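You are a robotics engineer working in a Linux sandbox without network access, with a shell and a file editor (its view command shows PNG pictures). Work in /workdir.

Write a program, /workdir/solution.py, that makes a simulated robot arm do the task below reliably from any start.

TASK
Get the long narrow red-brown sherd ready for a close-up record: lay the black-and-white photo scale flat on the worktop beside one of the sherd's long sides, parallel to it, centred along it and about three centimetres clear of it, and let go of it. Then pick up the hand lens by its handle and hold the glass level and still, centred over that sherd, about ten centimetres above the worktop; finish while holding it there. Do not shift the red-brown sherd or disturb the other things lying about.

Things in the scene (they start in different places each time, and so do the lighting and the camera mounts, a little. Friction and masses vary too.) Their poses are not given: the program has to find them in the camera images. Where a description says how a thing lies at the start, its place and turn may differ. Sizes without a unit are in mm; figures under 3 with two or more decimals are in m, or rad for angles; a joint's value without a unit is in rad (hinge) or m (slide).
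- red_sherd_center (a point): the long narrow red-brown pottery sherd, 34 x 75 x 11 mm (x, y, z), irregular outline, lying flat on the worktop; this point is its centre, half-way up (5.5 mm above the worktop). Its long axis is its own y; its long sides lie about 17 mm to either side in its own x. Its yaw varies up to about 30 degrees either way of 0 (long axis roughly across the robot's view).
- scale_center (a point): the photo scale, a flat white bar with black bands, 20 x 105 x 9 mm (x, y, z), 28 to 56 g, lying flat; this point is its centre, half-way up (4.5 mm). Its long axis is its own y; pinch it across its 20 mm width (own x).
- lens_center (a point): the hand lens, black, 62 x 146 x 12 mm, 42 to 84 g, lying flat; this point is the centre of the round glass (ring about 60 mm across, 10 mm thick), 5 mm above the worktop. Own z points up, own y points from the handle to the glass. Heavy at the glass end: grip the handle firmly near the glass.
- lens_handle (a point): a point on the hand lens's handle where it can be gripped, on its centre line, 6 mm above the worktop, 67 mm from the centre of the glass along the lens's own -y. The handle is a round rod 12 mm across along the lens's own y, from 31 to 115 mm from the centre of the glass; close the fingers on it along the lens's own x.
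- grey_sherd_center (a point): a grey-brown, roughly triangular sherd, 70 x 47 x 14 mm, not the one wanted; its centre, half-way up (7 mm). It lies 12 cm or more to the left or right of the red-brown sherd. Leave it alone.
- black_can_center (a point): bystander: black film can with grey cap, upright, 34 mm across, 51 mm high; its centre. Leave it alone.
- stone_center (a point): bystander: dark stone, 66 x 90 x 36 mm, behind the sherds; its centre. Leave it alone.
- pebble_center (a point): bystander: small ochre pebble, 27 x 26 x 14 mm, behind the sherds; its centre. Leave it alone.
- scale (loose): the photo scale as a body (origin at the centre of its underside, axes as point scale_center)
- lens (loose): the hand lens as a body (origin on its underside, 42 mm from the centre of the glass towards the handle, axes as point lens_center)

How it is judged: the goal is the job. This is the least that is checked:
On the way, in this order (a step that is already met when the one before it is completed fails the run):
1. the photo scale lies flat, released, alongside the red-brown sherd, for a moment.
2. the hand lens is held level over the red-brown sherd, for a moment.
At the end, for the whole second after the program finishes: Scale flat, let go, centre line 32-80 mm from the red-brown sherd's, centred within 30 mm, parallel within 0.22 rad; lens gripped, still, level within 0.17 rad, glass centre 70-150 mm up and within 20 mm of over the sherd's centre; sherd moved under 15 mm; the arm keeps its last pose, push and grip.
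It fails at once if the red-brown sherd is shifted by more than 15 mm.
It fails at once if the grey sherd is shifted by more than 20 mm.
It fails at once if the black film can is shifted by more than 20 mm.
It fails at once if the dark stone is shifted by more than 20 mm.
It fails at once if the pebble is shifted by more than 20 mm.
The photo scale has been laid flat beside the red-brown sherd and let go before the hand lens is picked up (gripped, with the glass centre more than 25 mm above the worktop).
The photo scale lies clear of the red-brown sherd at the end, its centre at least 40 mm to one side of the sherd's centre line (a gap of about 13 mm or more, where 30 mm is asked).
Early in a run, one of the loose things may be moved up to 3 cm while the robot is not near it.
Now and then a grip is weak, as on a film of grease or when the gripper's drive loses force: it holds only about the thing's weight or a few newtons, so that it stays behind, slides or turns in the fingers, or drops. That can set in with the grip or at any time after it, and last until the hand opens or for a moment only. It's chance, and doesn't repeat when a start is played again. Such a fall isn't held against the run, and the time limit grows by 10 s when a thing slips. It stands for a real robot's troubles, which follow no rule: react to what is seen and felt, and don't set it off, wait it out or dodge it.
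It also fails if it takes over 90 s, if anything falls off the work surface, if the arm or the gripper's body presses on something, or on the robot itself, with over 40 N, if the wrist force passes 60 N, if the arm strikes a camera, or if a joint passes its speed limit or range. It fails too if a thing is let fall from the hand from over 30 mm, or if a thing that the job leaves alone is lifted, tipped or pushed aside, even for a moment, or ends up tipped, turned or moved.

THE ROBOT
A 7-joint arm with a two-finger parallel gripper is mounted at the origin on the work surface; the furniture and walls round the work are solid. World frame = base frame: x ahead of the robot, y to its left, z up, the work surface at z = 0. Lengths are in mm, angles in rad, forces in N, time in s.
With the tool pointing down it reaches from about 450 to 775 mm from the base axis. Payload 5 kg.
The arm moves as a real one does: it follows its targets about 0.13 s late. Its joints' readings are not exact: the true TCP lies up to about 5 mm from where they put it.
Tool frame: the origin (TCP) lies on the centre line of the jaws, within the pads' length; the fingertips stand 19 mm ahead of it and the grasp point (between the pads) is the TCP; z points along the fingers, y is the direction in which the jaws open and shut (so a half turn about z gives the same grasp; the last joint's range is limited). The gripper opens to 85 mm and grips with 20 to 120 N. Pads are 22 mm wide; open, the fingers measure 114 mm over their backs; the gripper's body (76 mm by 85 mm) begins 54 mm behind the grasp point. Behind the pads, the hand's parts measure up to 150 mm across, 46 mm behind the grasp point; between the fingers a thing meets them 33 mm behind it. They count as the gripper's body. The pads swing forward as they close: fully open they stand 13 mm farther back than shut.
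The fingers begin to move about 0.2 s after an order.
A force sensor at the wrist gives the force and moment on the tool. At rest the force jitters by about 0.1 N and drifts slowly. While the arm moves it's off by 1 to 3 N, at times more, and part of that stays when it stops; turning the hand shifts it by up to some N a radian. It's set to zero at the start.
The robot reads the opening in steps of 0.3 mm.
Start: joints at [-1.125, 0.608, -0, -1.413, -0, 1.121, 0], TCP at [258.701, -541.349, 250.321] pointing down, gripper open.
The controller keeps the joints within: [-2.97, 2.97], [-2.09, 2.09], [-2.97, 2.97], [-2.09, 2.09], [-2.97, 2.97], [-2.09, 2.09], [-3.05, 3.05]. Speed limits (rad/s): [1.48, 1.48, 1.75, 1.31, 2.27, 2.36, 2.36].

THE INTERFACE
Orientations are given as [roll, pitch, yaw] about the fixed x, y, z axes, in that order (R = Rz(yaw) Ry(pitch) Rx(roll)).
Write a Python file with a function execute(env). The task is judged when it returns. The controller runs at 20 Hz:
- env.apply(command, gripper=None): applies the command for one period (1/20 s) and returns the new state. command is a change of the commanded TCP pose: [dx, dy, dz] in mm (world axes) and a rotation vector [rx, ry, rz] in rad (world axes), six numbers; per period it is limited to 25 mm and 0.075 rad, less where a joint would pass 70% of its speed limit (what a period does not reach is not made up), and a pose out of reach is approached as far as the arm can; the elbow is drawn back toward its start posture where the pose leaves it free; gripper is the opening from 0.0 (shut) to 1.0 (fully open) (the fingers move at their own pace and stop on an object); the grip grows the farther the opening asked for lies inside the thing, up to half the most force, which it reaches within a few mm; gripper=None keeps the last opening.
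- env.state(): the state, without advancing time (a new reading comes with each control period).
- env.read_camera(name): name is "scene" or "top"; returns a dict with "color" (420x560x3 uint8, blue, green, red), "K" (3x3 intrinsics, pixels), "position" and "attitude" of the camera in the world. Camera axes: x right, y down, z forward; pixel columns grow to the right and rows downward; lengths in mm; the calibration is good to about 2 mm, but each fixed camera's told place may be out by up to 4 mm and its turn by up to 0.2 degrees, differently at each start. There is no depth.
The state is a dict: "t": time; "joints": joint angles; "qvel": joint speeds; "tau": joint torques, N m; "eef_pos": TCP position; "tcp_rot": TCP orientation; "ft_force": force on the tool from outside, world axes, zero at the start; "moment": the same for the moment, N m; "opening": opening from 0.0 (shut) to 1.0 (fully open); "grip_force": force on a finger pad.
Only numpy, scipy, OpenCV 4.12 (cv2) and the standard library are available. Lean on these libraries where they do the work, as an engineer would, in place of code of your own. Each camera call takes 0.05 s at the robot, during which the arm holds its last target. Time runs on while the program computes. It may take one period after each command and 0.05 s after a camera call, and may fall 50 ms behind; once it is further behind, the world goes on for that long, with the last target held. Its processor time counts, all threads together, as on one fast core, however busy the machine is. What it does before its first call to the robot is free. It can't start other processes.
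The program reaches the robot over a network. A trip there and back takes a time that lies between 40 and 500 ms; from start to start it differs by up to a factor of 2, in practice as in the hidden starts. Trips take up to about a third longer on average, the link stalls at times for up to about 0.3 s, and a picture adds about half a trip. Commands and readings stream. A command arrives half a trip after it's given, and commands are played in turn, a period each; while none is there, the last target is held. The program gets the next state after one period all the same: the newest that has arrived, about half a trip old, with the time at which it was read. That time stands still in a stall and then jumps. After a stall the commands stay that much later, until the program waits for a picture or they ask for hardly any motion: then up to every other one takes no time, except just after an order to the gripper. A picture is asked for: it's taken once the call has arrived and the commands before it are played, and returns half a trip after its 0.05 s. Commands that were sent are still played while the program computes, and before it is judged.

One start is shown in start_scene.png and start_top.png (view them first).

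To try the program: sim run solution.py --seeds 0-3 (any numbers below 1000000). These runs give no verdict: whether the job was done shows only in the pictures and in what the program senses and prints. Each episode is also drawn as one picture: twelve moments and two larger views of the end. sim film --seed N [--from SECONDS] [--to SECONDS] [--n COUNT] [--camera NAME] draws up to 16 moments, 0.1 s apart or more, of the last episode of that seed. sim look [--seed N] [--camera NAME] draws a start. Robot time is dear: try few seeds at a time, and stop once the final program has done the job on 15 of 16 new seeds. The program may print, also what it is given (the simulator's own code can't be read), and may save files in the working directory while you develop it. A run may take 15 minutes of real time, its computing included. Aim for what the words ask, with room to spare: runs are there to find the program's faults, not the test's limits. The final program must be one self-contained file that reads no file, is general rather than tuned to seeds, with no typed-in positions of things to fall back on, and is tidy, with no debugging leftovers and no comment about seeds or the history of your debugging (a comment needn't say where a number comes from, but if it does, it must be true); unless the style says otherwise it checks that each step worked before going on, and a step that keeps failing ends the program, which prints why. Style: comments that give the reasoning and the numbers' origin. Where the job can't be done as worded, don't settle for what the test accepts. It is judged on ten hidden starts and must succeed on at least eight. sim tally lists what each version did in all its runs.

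View /workdir/start_scene.png

View /workdir/start_top.png

```bash
cd /workdir; ls -la; sim --help; sim run --help; sim look --help; sim film --help; nproc; python3 -V
```

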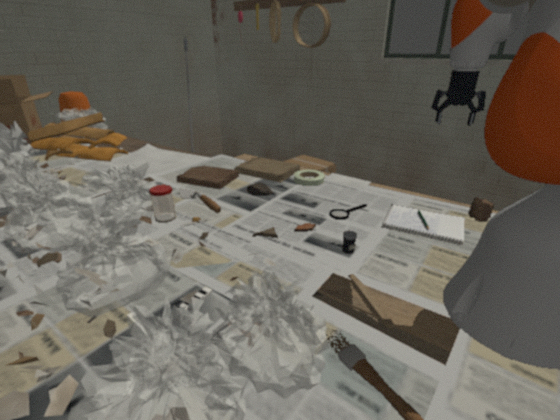

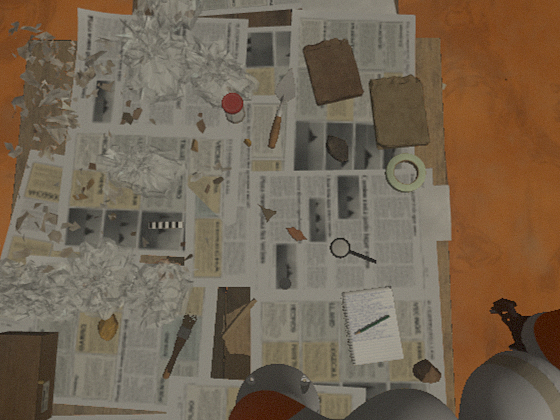

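```text
total 800
drwxr-xr-x  3 agent agent   4096 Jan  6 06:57 .
drwxr-xr-x 23 root  root    4096 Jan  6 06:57 ..
drwxr-xr-x  2 agent agent   4096 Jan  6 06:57 pics
-rw-r--r--  1 agent agent 397043 Jan  1  1970 start_scene.png
-rw-r--r--  1 agent agent 409109 Jan  1  1970 start_top.png
usage: sim [-h] {run,look,film,tally} ...

positional arguments:
  {run,look,film,tally}

options:
  -h, --help            show this help message and exit
usage: sim run [-h] [--seeds SEEDS] [--film] program

positional arguments:
  program

options:
  -h, --help     show this help message and exit
  --seeds SEEDS
  --film
usage: sim look [-h] [--seed SEED] [--camera CAMERA]

options:
  -h, --help       show this help message and exit
  --seed SEED
  --camera CAMERA
usage: sim film [-h] [--seed SEED] [--from START] [--to STOP] [--n N]
                [--camera CAMERA]

options:
  -h, --help       show this help message and exit
  --seed SEED
  --from START
  --to STOP
  --n N
  --camera CAMERA
4
Python 3.13.15
```

```bash
cd /workdir; sim look --seed 1; sim look --seed 1 --camera top; ls -la pics
cat > grab.py <<'E'
import numpy as np, pickle, time, os
def execute(env):
    s=env.state(); print(s)
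    d={}
    for n in ("top","scene"):
        d[n]=[env.read_camera(n) for _ in range(4)]
        c=d[n][0]; print(n,{k:v for k,v in c.items() if k!='color'})
    print(env.state()['t'])
    os.makedirs('/workdir/data',exist_ok=True)
    pickle.dump(d,open('/workdir/data/g%d.pkl'%len(os.listdir('/workdir/data')),'wb'))
E
sim run grab.py --seeds 0-1; ls data pics
```

```text
picture: /workdir/pics/look_1.png
picture: /workdir/pics/look_2.png
total 804
drwxr-xr-x 2 agent agent   4096 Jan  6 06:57 .
drwxr-xr-x 3 agent agent   4096 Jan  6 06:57 ..
-rw-r--r-- 1 agent agent 394128 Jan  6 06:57 look_1.png
-rw-r--r-- 1 agent agent 414916 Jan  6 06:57 look_2.png
seed 0: ran (4.12 s)
  peaks (forces smoothed over 0.04 s; joint_speed as a share of its limit): {'wrist_N': 0.03, 'joint_speed': 0.0}
  printed:
    {'t': 0.0, 'joints': array([-1.12500531e+00,  6.07797255e-01,  1.00587491e-05, -1.41319764e+00,
            4.69689707e-08,  1.12058698e+00,  1.00505342e-05]), 'qvel': array([-0.00386982, -0.00163504, -0.0031684 ,  0.00023724,  0.00186915,
            0.0067855 ,  0.00050292]), 'tau': array([-6.74753231e-03, -5.82747080e+01, -5.41821579e-01,  2.38243462e+01,
           -6.43312753e-01,  1.38838372e-02,  6.11476325e-03]), 'eef_pos': array([ 258.70496209, -541.35298197,  250.3235915 ]), 'tcp_rot': array([-3.14158687e+00, -1.07740328e-05, -1.12500712e+00]), 'ft_force': array([0., 0., 0.]), 'moment': array([-0.00263328, -0.0017033 , -0.00396087]), 'grip_force': 0.0, 'opening': 1.001592505854801}
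    top {'K': array([[454.78280005,   0.        , 275.96787045],
           [  0.        , 454.78280005, 212.23003965],
           [  0.        ,   0.        ,   1.        ]]), 'position': array([ 370.06028308,   13.84858362, 1349.36092507]), 'attitude': array([-2.99589329e+00, -2.23855537e-03, -1.56674480e+00])}
    scene {'K': array([[326.46188737,   0.        , 278.54924758],
           [  0.        , 326.46188737, 208.48641147],
           [  0.        ,   0.        ,   1.        ]]), 'position': array([ 82.37066492, 617.17108764, 444.60013527]), 'attitude': array([-2.04488645,  0.02340466, -2.54023535])}
    2.6917
seed 1: ran (4.57 s)
  peaks (forces smoothed over 0.04 s; joint_speed as a share of its limit): {'wrist_N': 0.03, 'joint_speed': 0.0}
  printed:
    {'t': 0.0, 'joints': array([-1.12499888e+00,  6.07803150e-01,  1.08857668e-06, -1.41320404e+00,
            1.86396575e-06,  1.12060400e+00, -2.66303421e-06]), 'qvel': array([-0.00330514, -0.00020095,  0.00419894,  0.00357786,  0.00235388,
            0.00385437,  0.00160923]), 'tau': array([-5.85498338e-03, -5.82680666e+01, -5.38628810e-01,  2.38322520e+01,
           -6.37396668e-01,  1.64346046e-02,  6.01077660e-03]), 'eef_pos': array([ 258.70077446, -541.34575447,  250.31774892]), 'tcp_rot': array([-3.14159035e+00,  1.85364744e-05, -1.12499613e+00]), 'ft_force': array([0., 0., 0.]), 'moment': array([ 0.00390862, -0.00894275,  0.0026458 ]), 'grip_force': 0.0, 'opening': 1.001592505854801}
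    top {'K': array([[454.78280005,   0.        , 275.96787045],
           [  0.        , 454.78280005, 212.23003965],
           [  0.        ,   0.        ,   1.        ]]), 'position': array([ 372.31006616,    2.40302042, 1346.46516206]), 'attitude': array([-3.02053659, -0.00563146, -1.59005456])}
    scene {'K': array([[326.46188737,   0.        , 278.54924758],
           [  0.        , 326.46188737, 208.48641147],
           [  0.        ,   0.        ,   1.        ]]), 'position': array([ 97.67653764, 634.97173075, 449.18470063]), 'attitude': array([-2.05167295,  0.00408414, -2.4938816 ])}
    3.1583
2 run
data:
g0.pkl
g1.pkl

pics:
look_1.png
look_2.png
```

```bash
cd /workdir; sim run grab.py --seeds 2-11 | grep -E "seed|^    [0-9]"; cat > rect.py <<'E'
import numpy as np, cv2, pickle,sys
from scipy.spatial.transform import Rotation as Ro
def rect(c,img,x0,x1,y0,y1,res,z=5):
    R=Ro.from_euler('xyz',c['attitude']).as_matrix()
    X,Y=np.meshgrid(np.arange(x1,x0,-res),np.arange(y1,y0,-res),indexing='ij')
    P=(np.stack([X,Y,np.full_like(X,z)],-1)-c['position'])@R@c['K'].T
    return cv2.remap(img,(P[...,0]/P[...,2]).astype('f4'),(P[...,1]/P[...,2]).astype('f4'),cv2.INTER_CUBIC)
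if __name__=="__main__":
  for k in range(2):
    out=[]
    for i in range(6*k,6*k+6):
        d=pickle.load(open(f'data/g{i}.pkl','rb'))
        im=np.mean([c['color'] for c in d['top']],0).astype('f4')
        out.append(rect(d['top'][0],im,300.,850.,-450.,500.,1.))
    cv2.imwrite(f'm{k}.png',np.clip(1.4*np.vstack([np.hstack(out[j:j+2]) for j in (0,2,4)]),0,255))
E
python3 rect.py
```

View /workdir/m0.png

View /workdir/m1.png

```text
seed 2: ran (5.05 s)
    3.575
seed 3: ran (4.93 s)
    3.5
seed 4: ran (5.22 s)
    3.7333
seed 5: ran (4.03 s)
    2.65
seed 6: ran (5.45 s)
    4.0
seed 7: ran (3.93 s)
    2.5583
seed 8: ran (5.47 s)
    4.0167
seed 9: ran (5.42 s)
    3.975
seed 10: ran (4.67 s)
    3.2583
seed 11: ran (4.68 s)
    3.2083
[ WARN:0@0.256] global loadsave.cpp:1063 imwrite_ Unsupported depth image for selected encoder is fallbacked to CV_8U.
```

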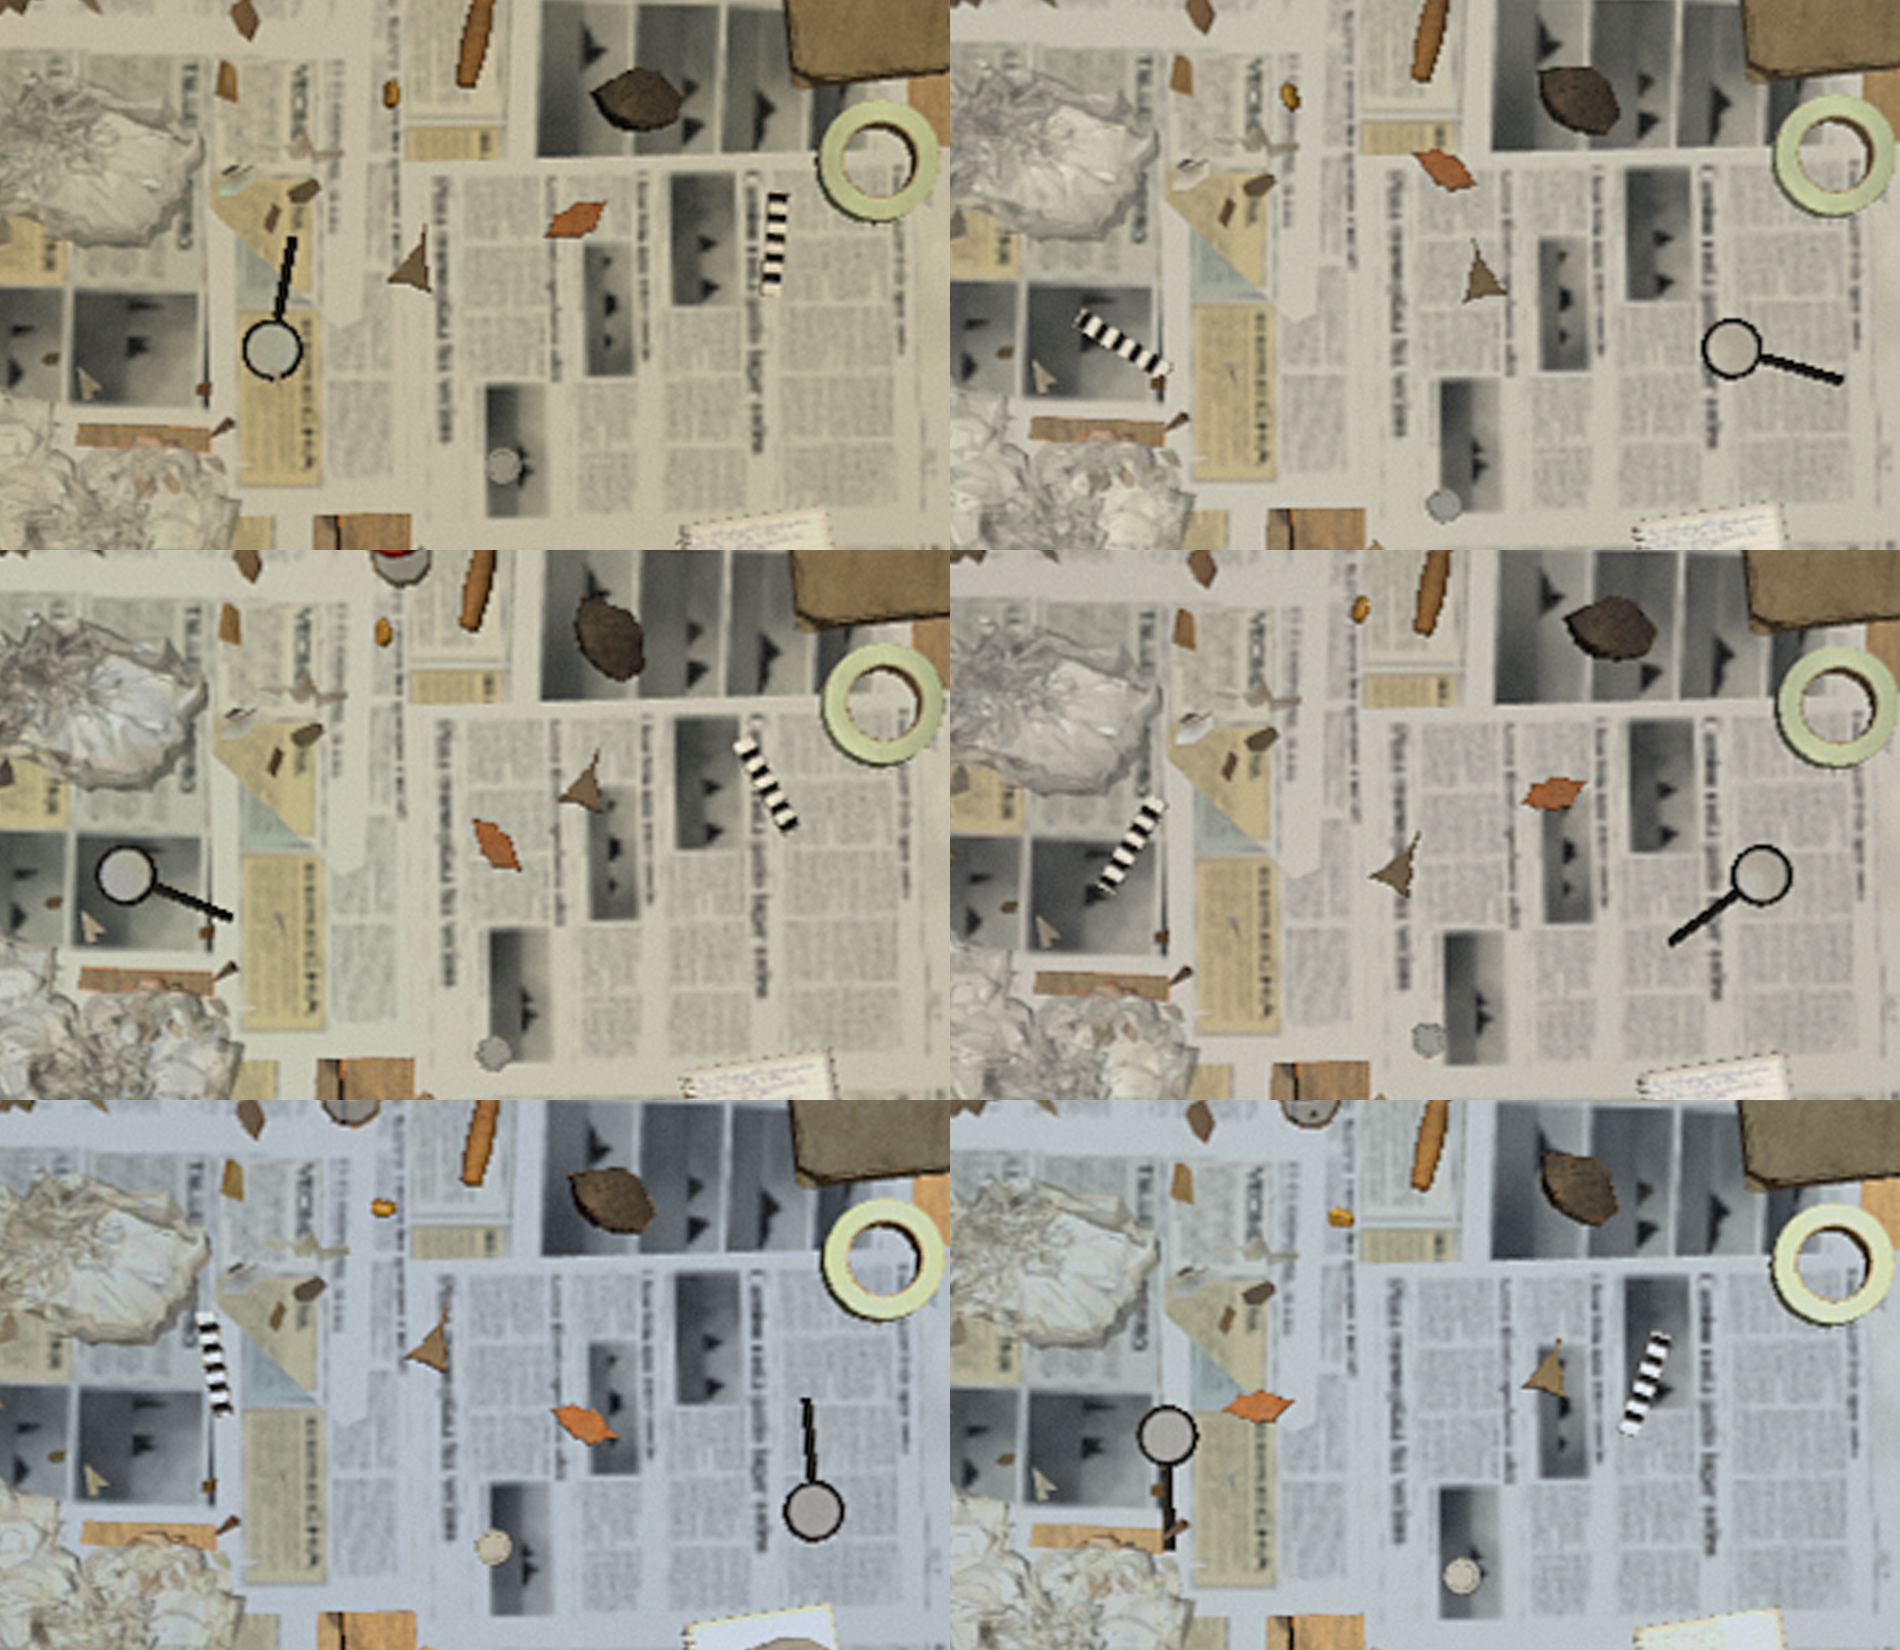

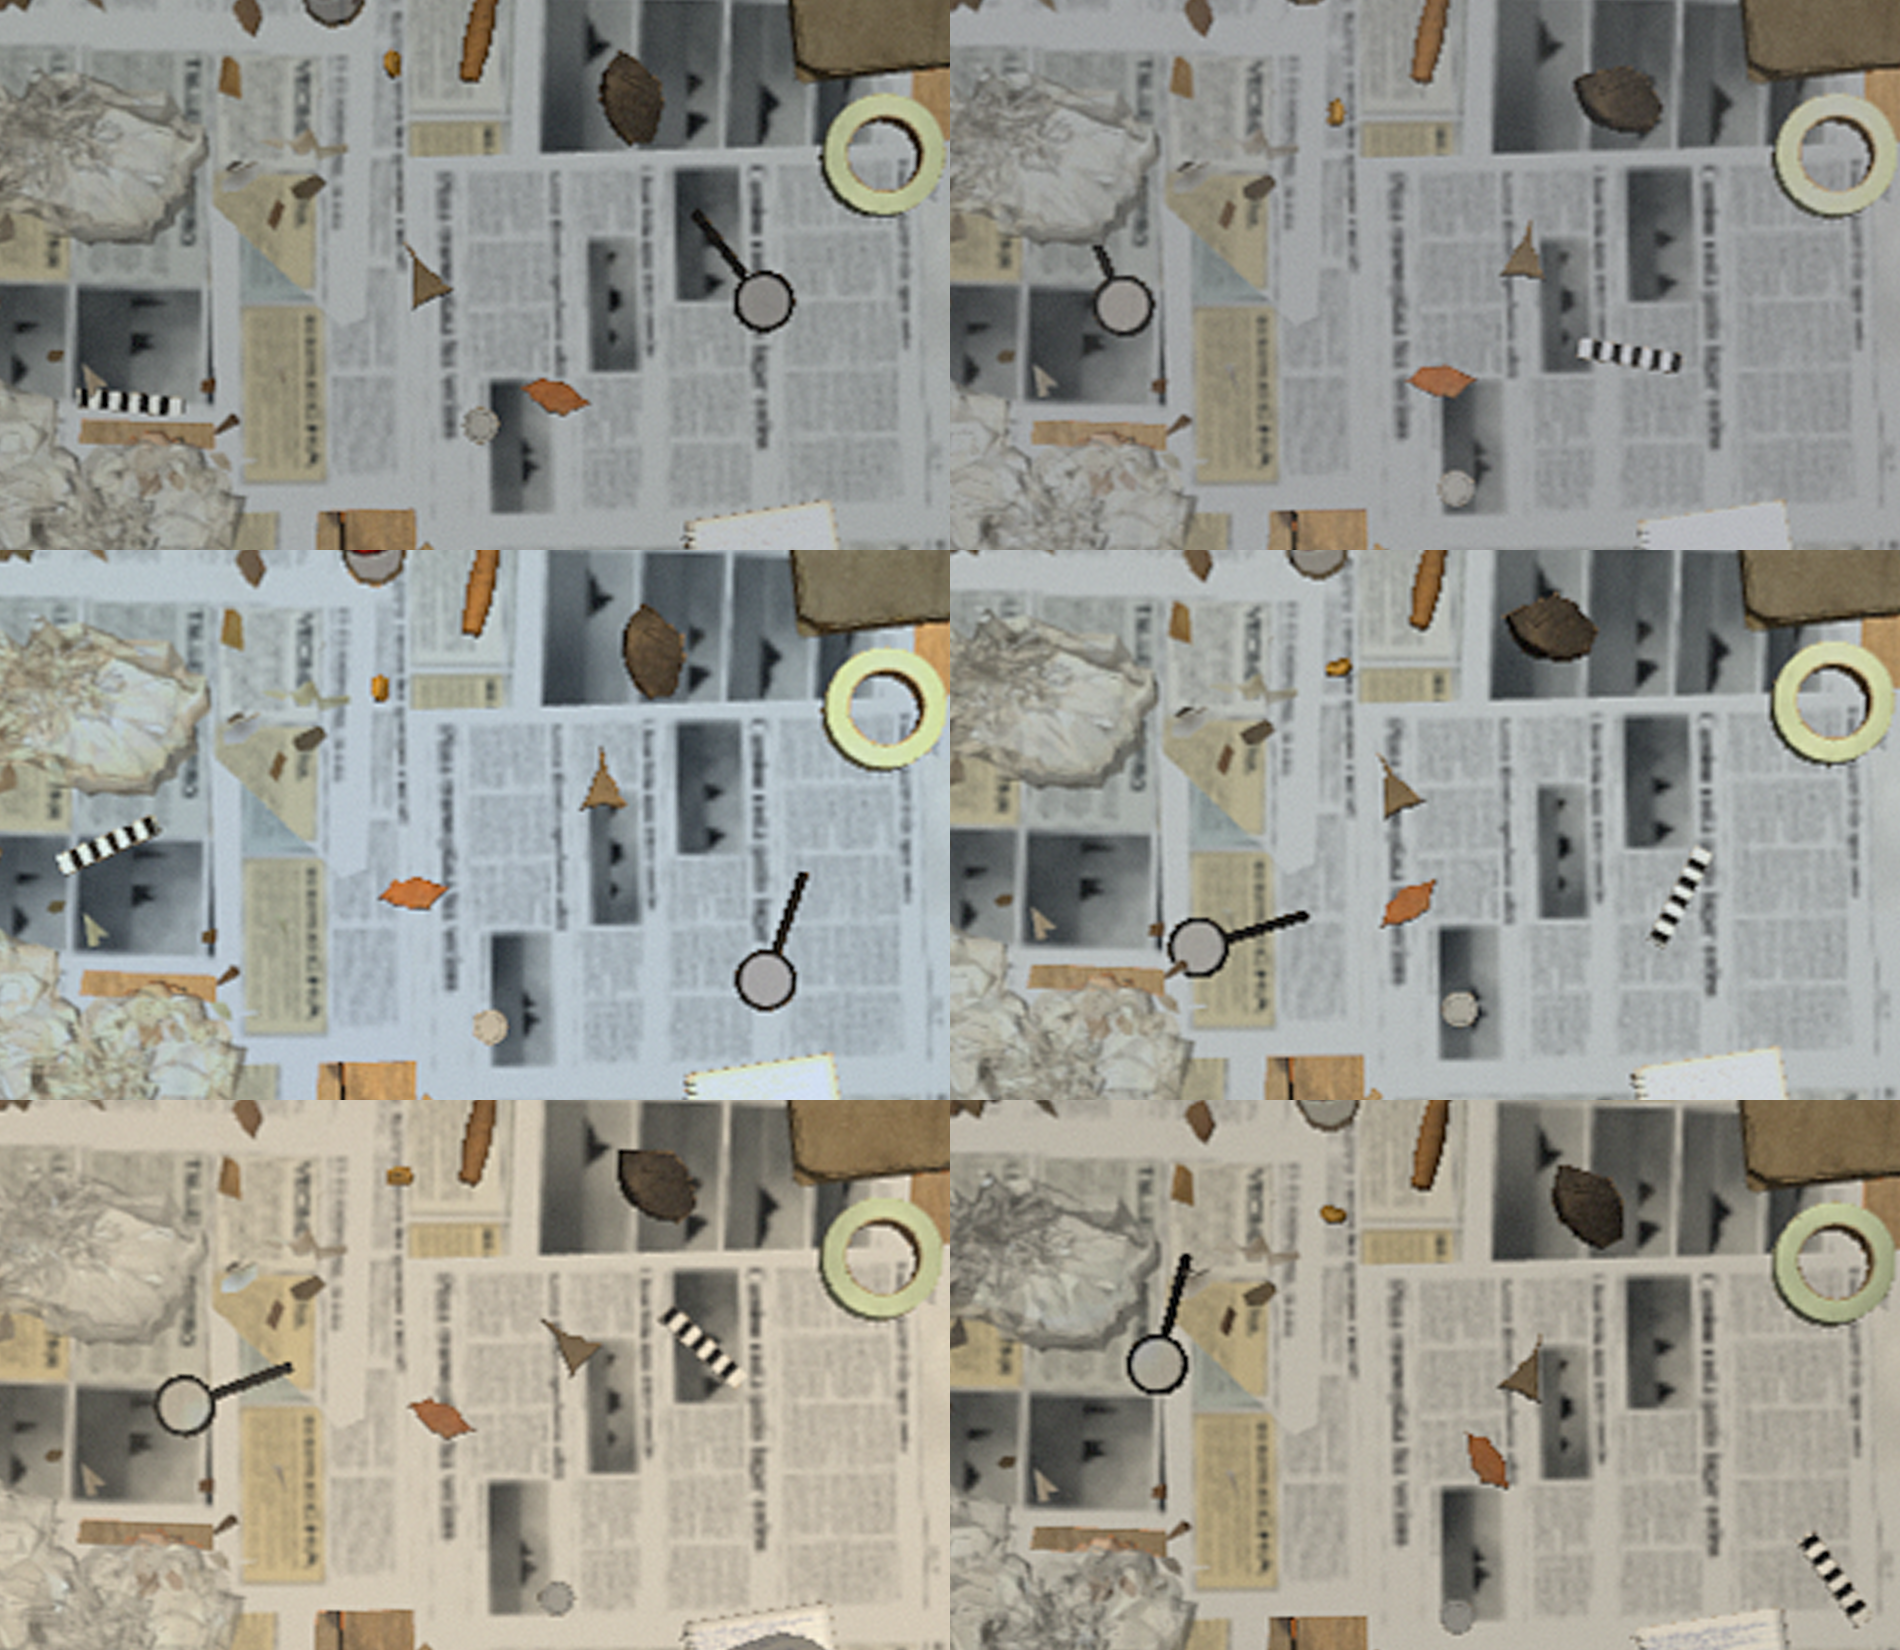

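```bash
cd /workdir; cat > z.py <<'E'
from rect import *
out=[];sh=[]
for i in range(12):
    d=pickle.load(open(f'data/g{i}.pkl','rb'))
    im=np.mean([c['color'] for c in d['top']],0).astype('f4')
    r=rect(d['top'][0],im,400.,750.,-200.,250.,1.,8)
    red=(r[...,2]-r[...,1])/(r.sum(2)+1)
    n,l,st,ce=cv2.connectedComponentsWithStats((red>.1).astype('u1'))
    k=1+st[1:,4].argmax(); p=np.argwhere(l==k).astype(float); p=np.array([750,250])-p
    c=p.mean(0); w,v=np.linalg.eigh(np.cov(p.T)); a=np.arctan(-v[0,1]/v[1,1])
    print(i,c.round(1),len(p),np.degrees(a).round(1),np.ptp(p@v,axis=0), cv2.minAreaRect(p.astype('f4'))[1:])
    row=[]
    for nm in('top','scene'):
        im=np.mean([q['color'] for q in d[nm]],0).astype('f4')
        t=rect(d[nm][0],im,c[0]-60,c[0]+60,c[1]-60,c[1]+60,.4,8)[:300,:300]
        t=cv2.warpAffine(t,cv2.getRotationMatrix2D((150,150),-np.degrees(a),1),(300,300))
        row.append(t)
    out.append(np.vstack(row))
cv2.imwrite('m0.png',np.clip(1.5*np.vstack([np.hstack(out[:6]),np.hstack(out[6:])]),0,255).astype('u1'))
out=[]
for i in (0,5,7,11):
    d=pickle.load(open(f'data/g{i}.pkl','rb'))
    out.append(cv2.resize(d['scene'][0]['color'][120:360,:480],None,fx=2,fy=2,interpolation=cv2.INTER_CUBIC))
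cv2.imwrite('m1.png',cv2.convertScaleAbs(np.vstack([np.hstack(out[:2]),np.hstack(out[2:])]),alpha=1.4))
E
python3 z.py
```

View /workdir/m0.png

View /workdir/m1.png

```text
0 [630.  -75.7] 1311 25.7 [31.04243767 65.66957154] ((57.0, 33.0), 90.0)
1 [680.7   5.2] 1308 -32.0 [31.37542824 65.9279101 ] ((61.129634857177734, 31.06395149230957), 40.23636245727539)
2 [555.2   4.7] 1246 -51.8 [30.49374961 67.57287416] ((61.66440963745117, 31.306543350219727), 18.43494987487793)
3 [ 606.5 -103.2] 1296 12.7 [31.81115969 63.90658925] ((61.0, 31.0), 90.0)
4 [526.1 -83.7] 1376 -25.9 [31.87395481 69.8303868 ] ((64.34671783447266, 31.819805145263672), 45.0)
5 [543.6 191.6] 1284 2.6 [31.87741903 67.38246181] ((61.38404846191406, 32.044883728027344), 70.97439575195312)
6 [454.3 -54.2] 1309 -17.4 [30.96391797 68.06062235] ((62.67826461791992, 32.07078552246094), 52.43141174316406)
7 [469.5   9.1] 1255 -4.4 [29.45528484 65.72398667] ((60.53846740722656, 30.307695388793945), 67.38013458251953)
8 [506.8  86.6] 1311 2.8 [30.70702813 66.41474147] ((62.3316535949707, 31.529630661010742), 75.96376037597656)
9 [496.5  41.5] 1276 37.4 [30.28072549 65.83900697] ((30.63973045349121, 62.39363479614258), 21.801410675048828)
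10 [532.2  59.4] 1216 -26.5 [29.52585213 62.61284764] ((57.982749938964844, 30.405588150024414), 45.0)
11 [488.9 -36.8] 1257 -58.0 [30.10702269 63.70333084] ((58.9881477355957, 32.0799560546875), 12.994616508483887)
```

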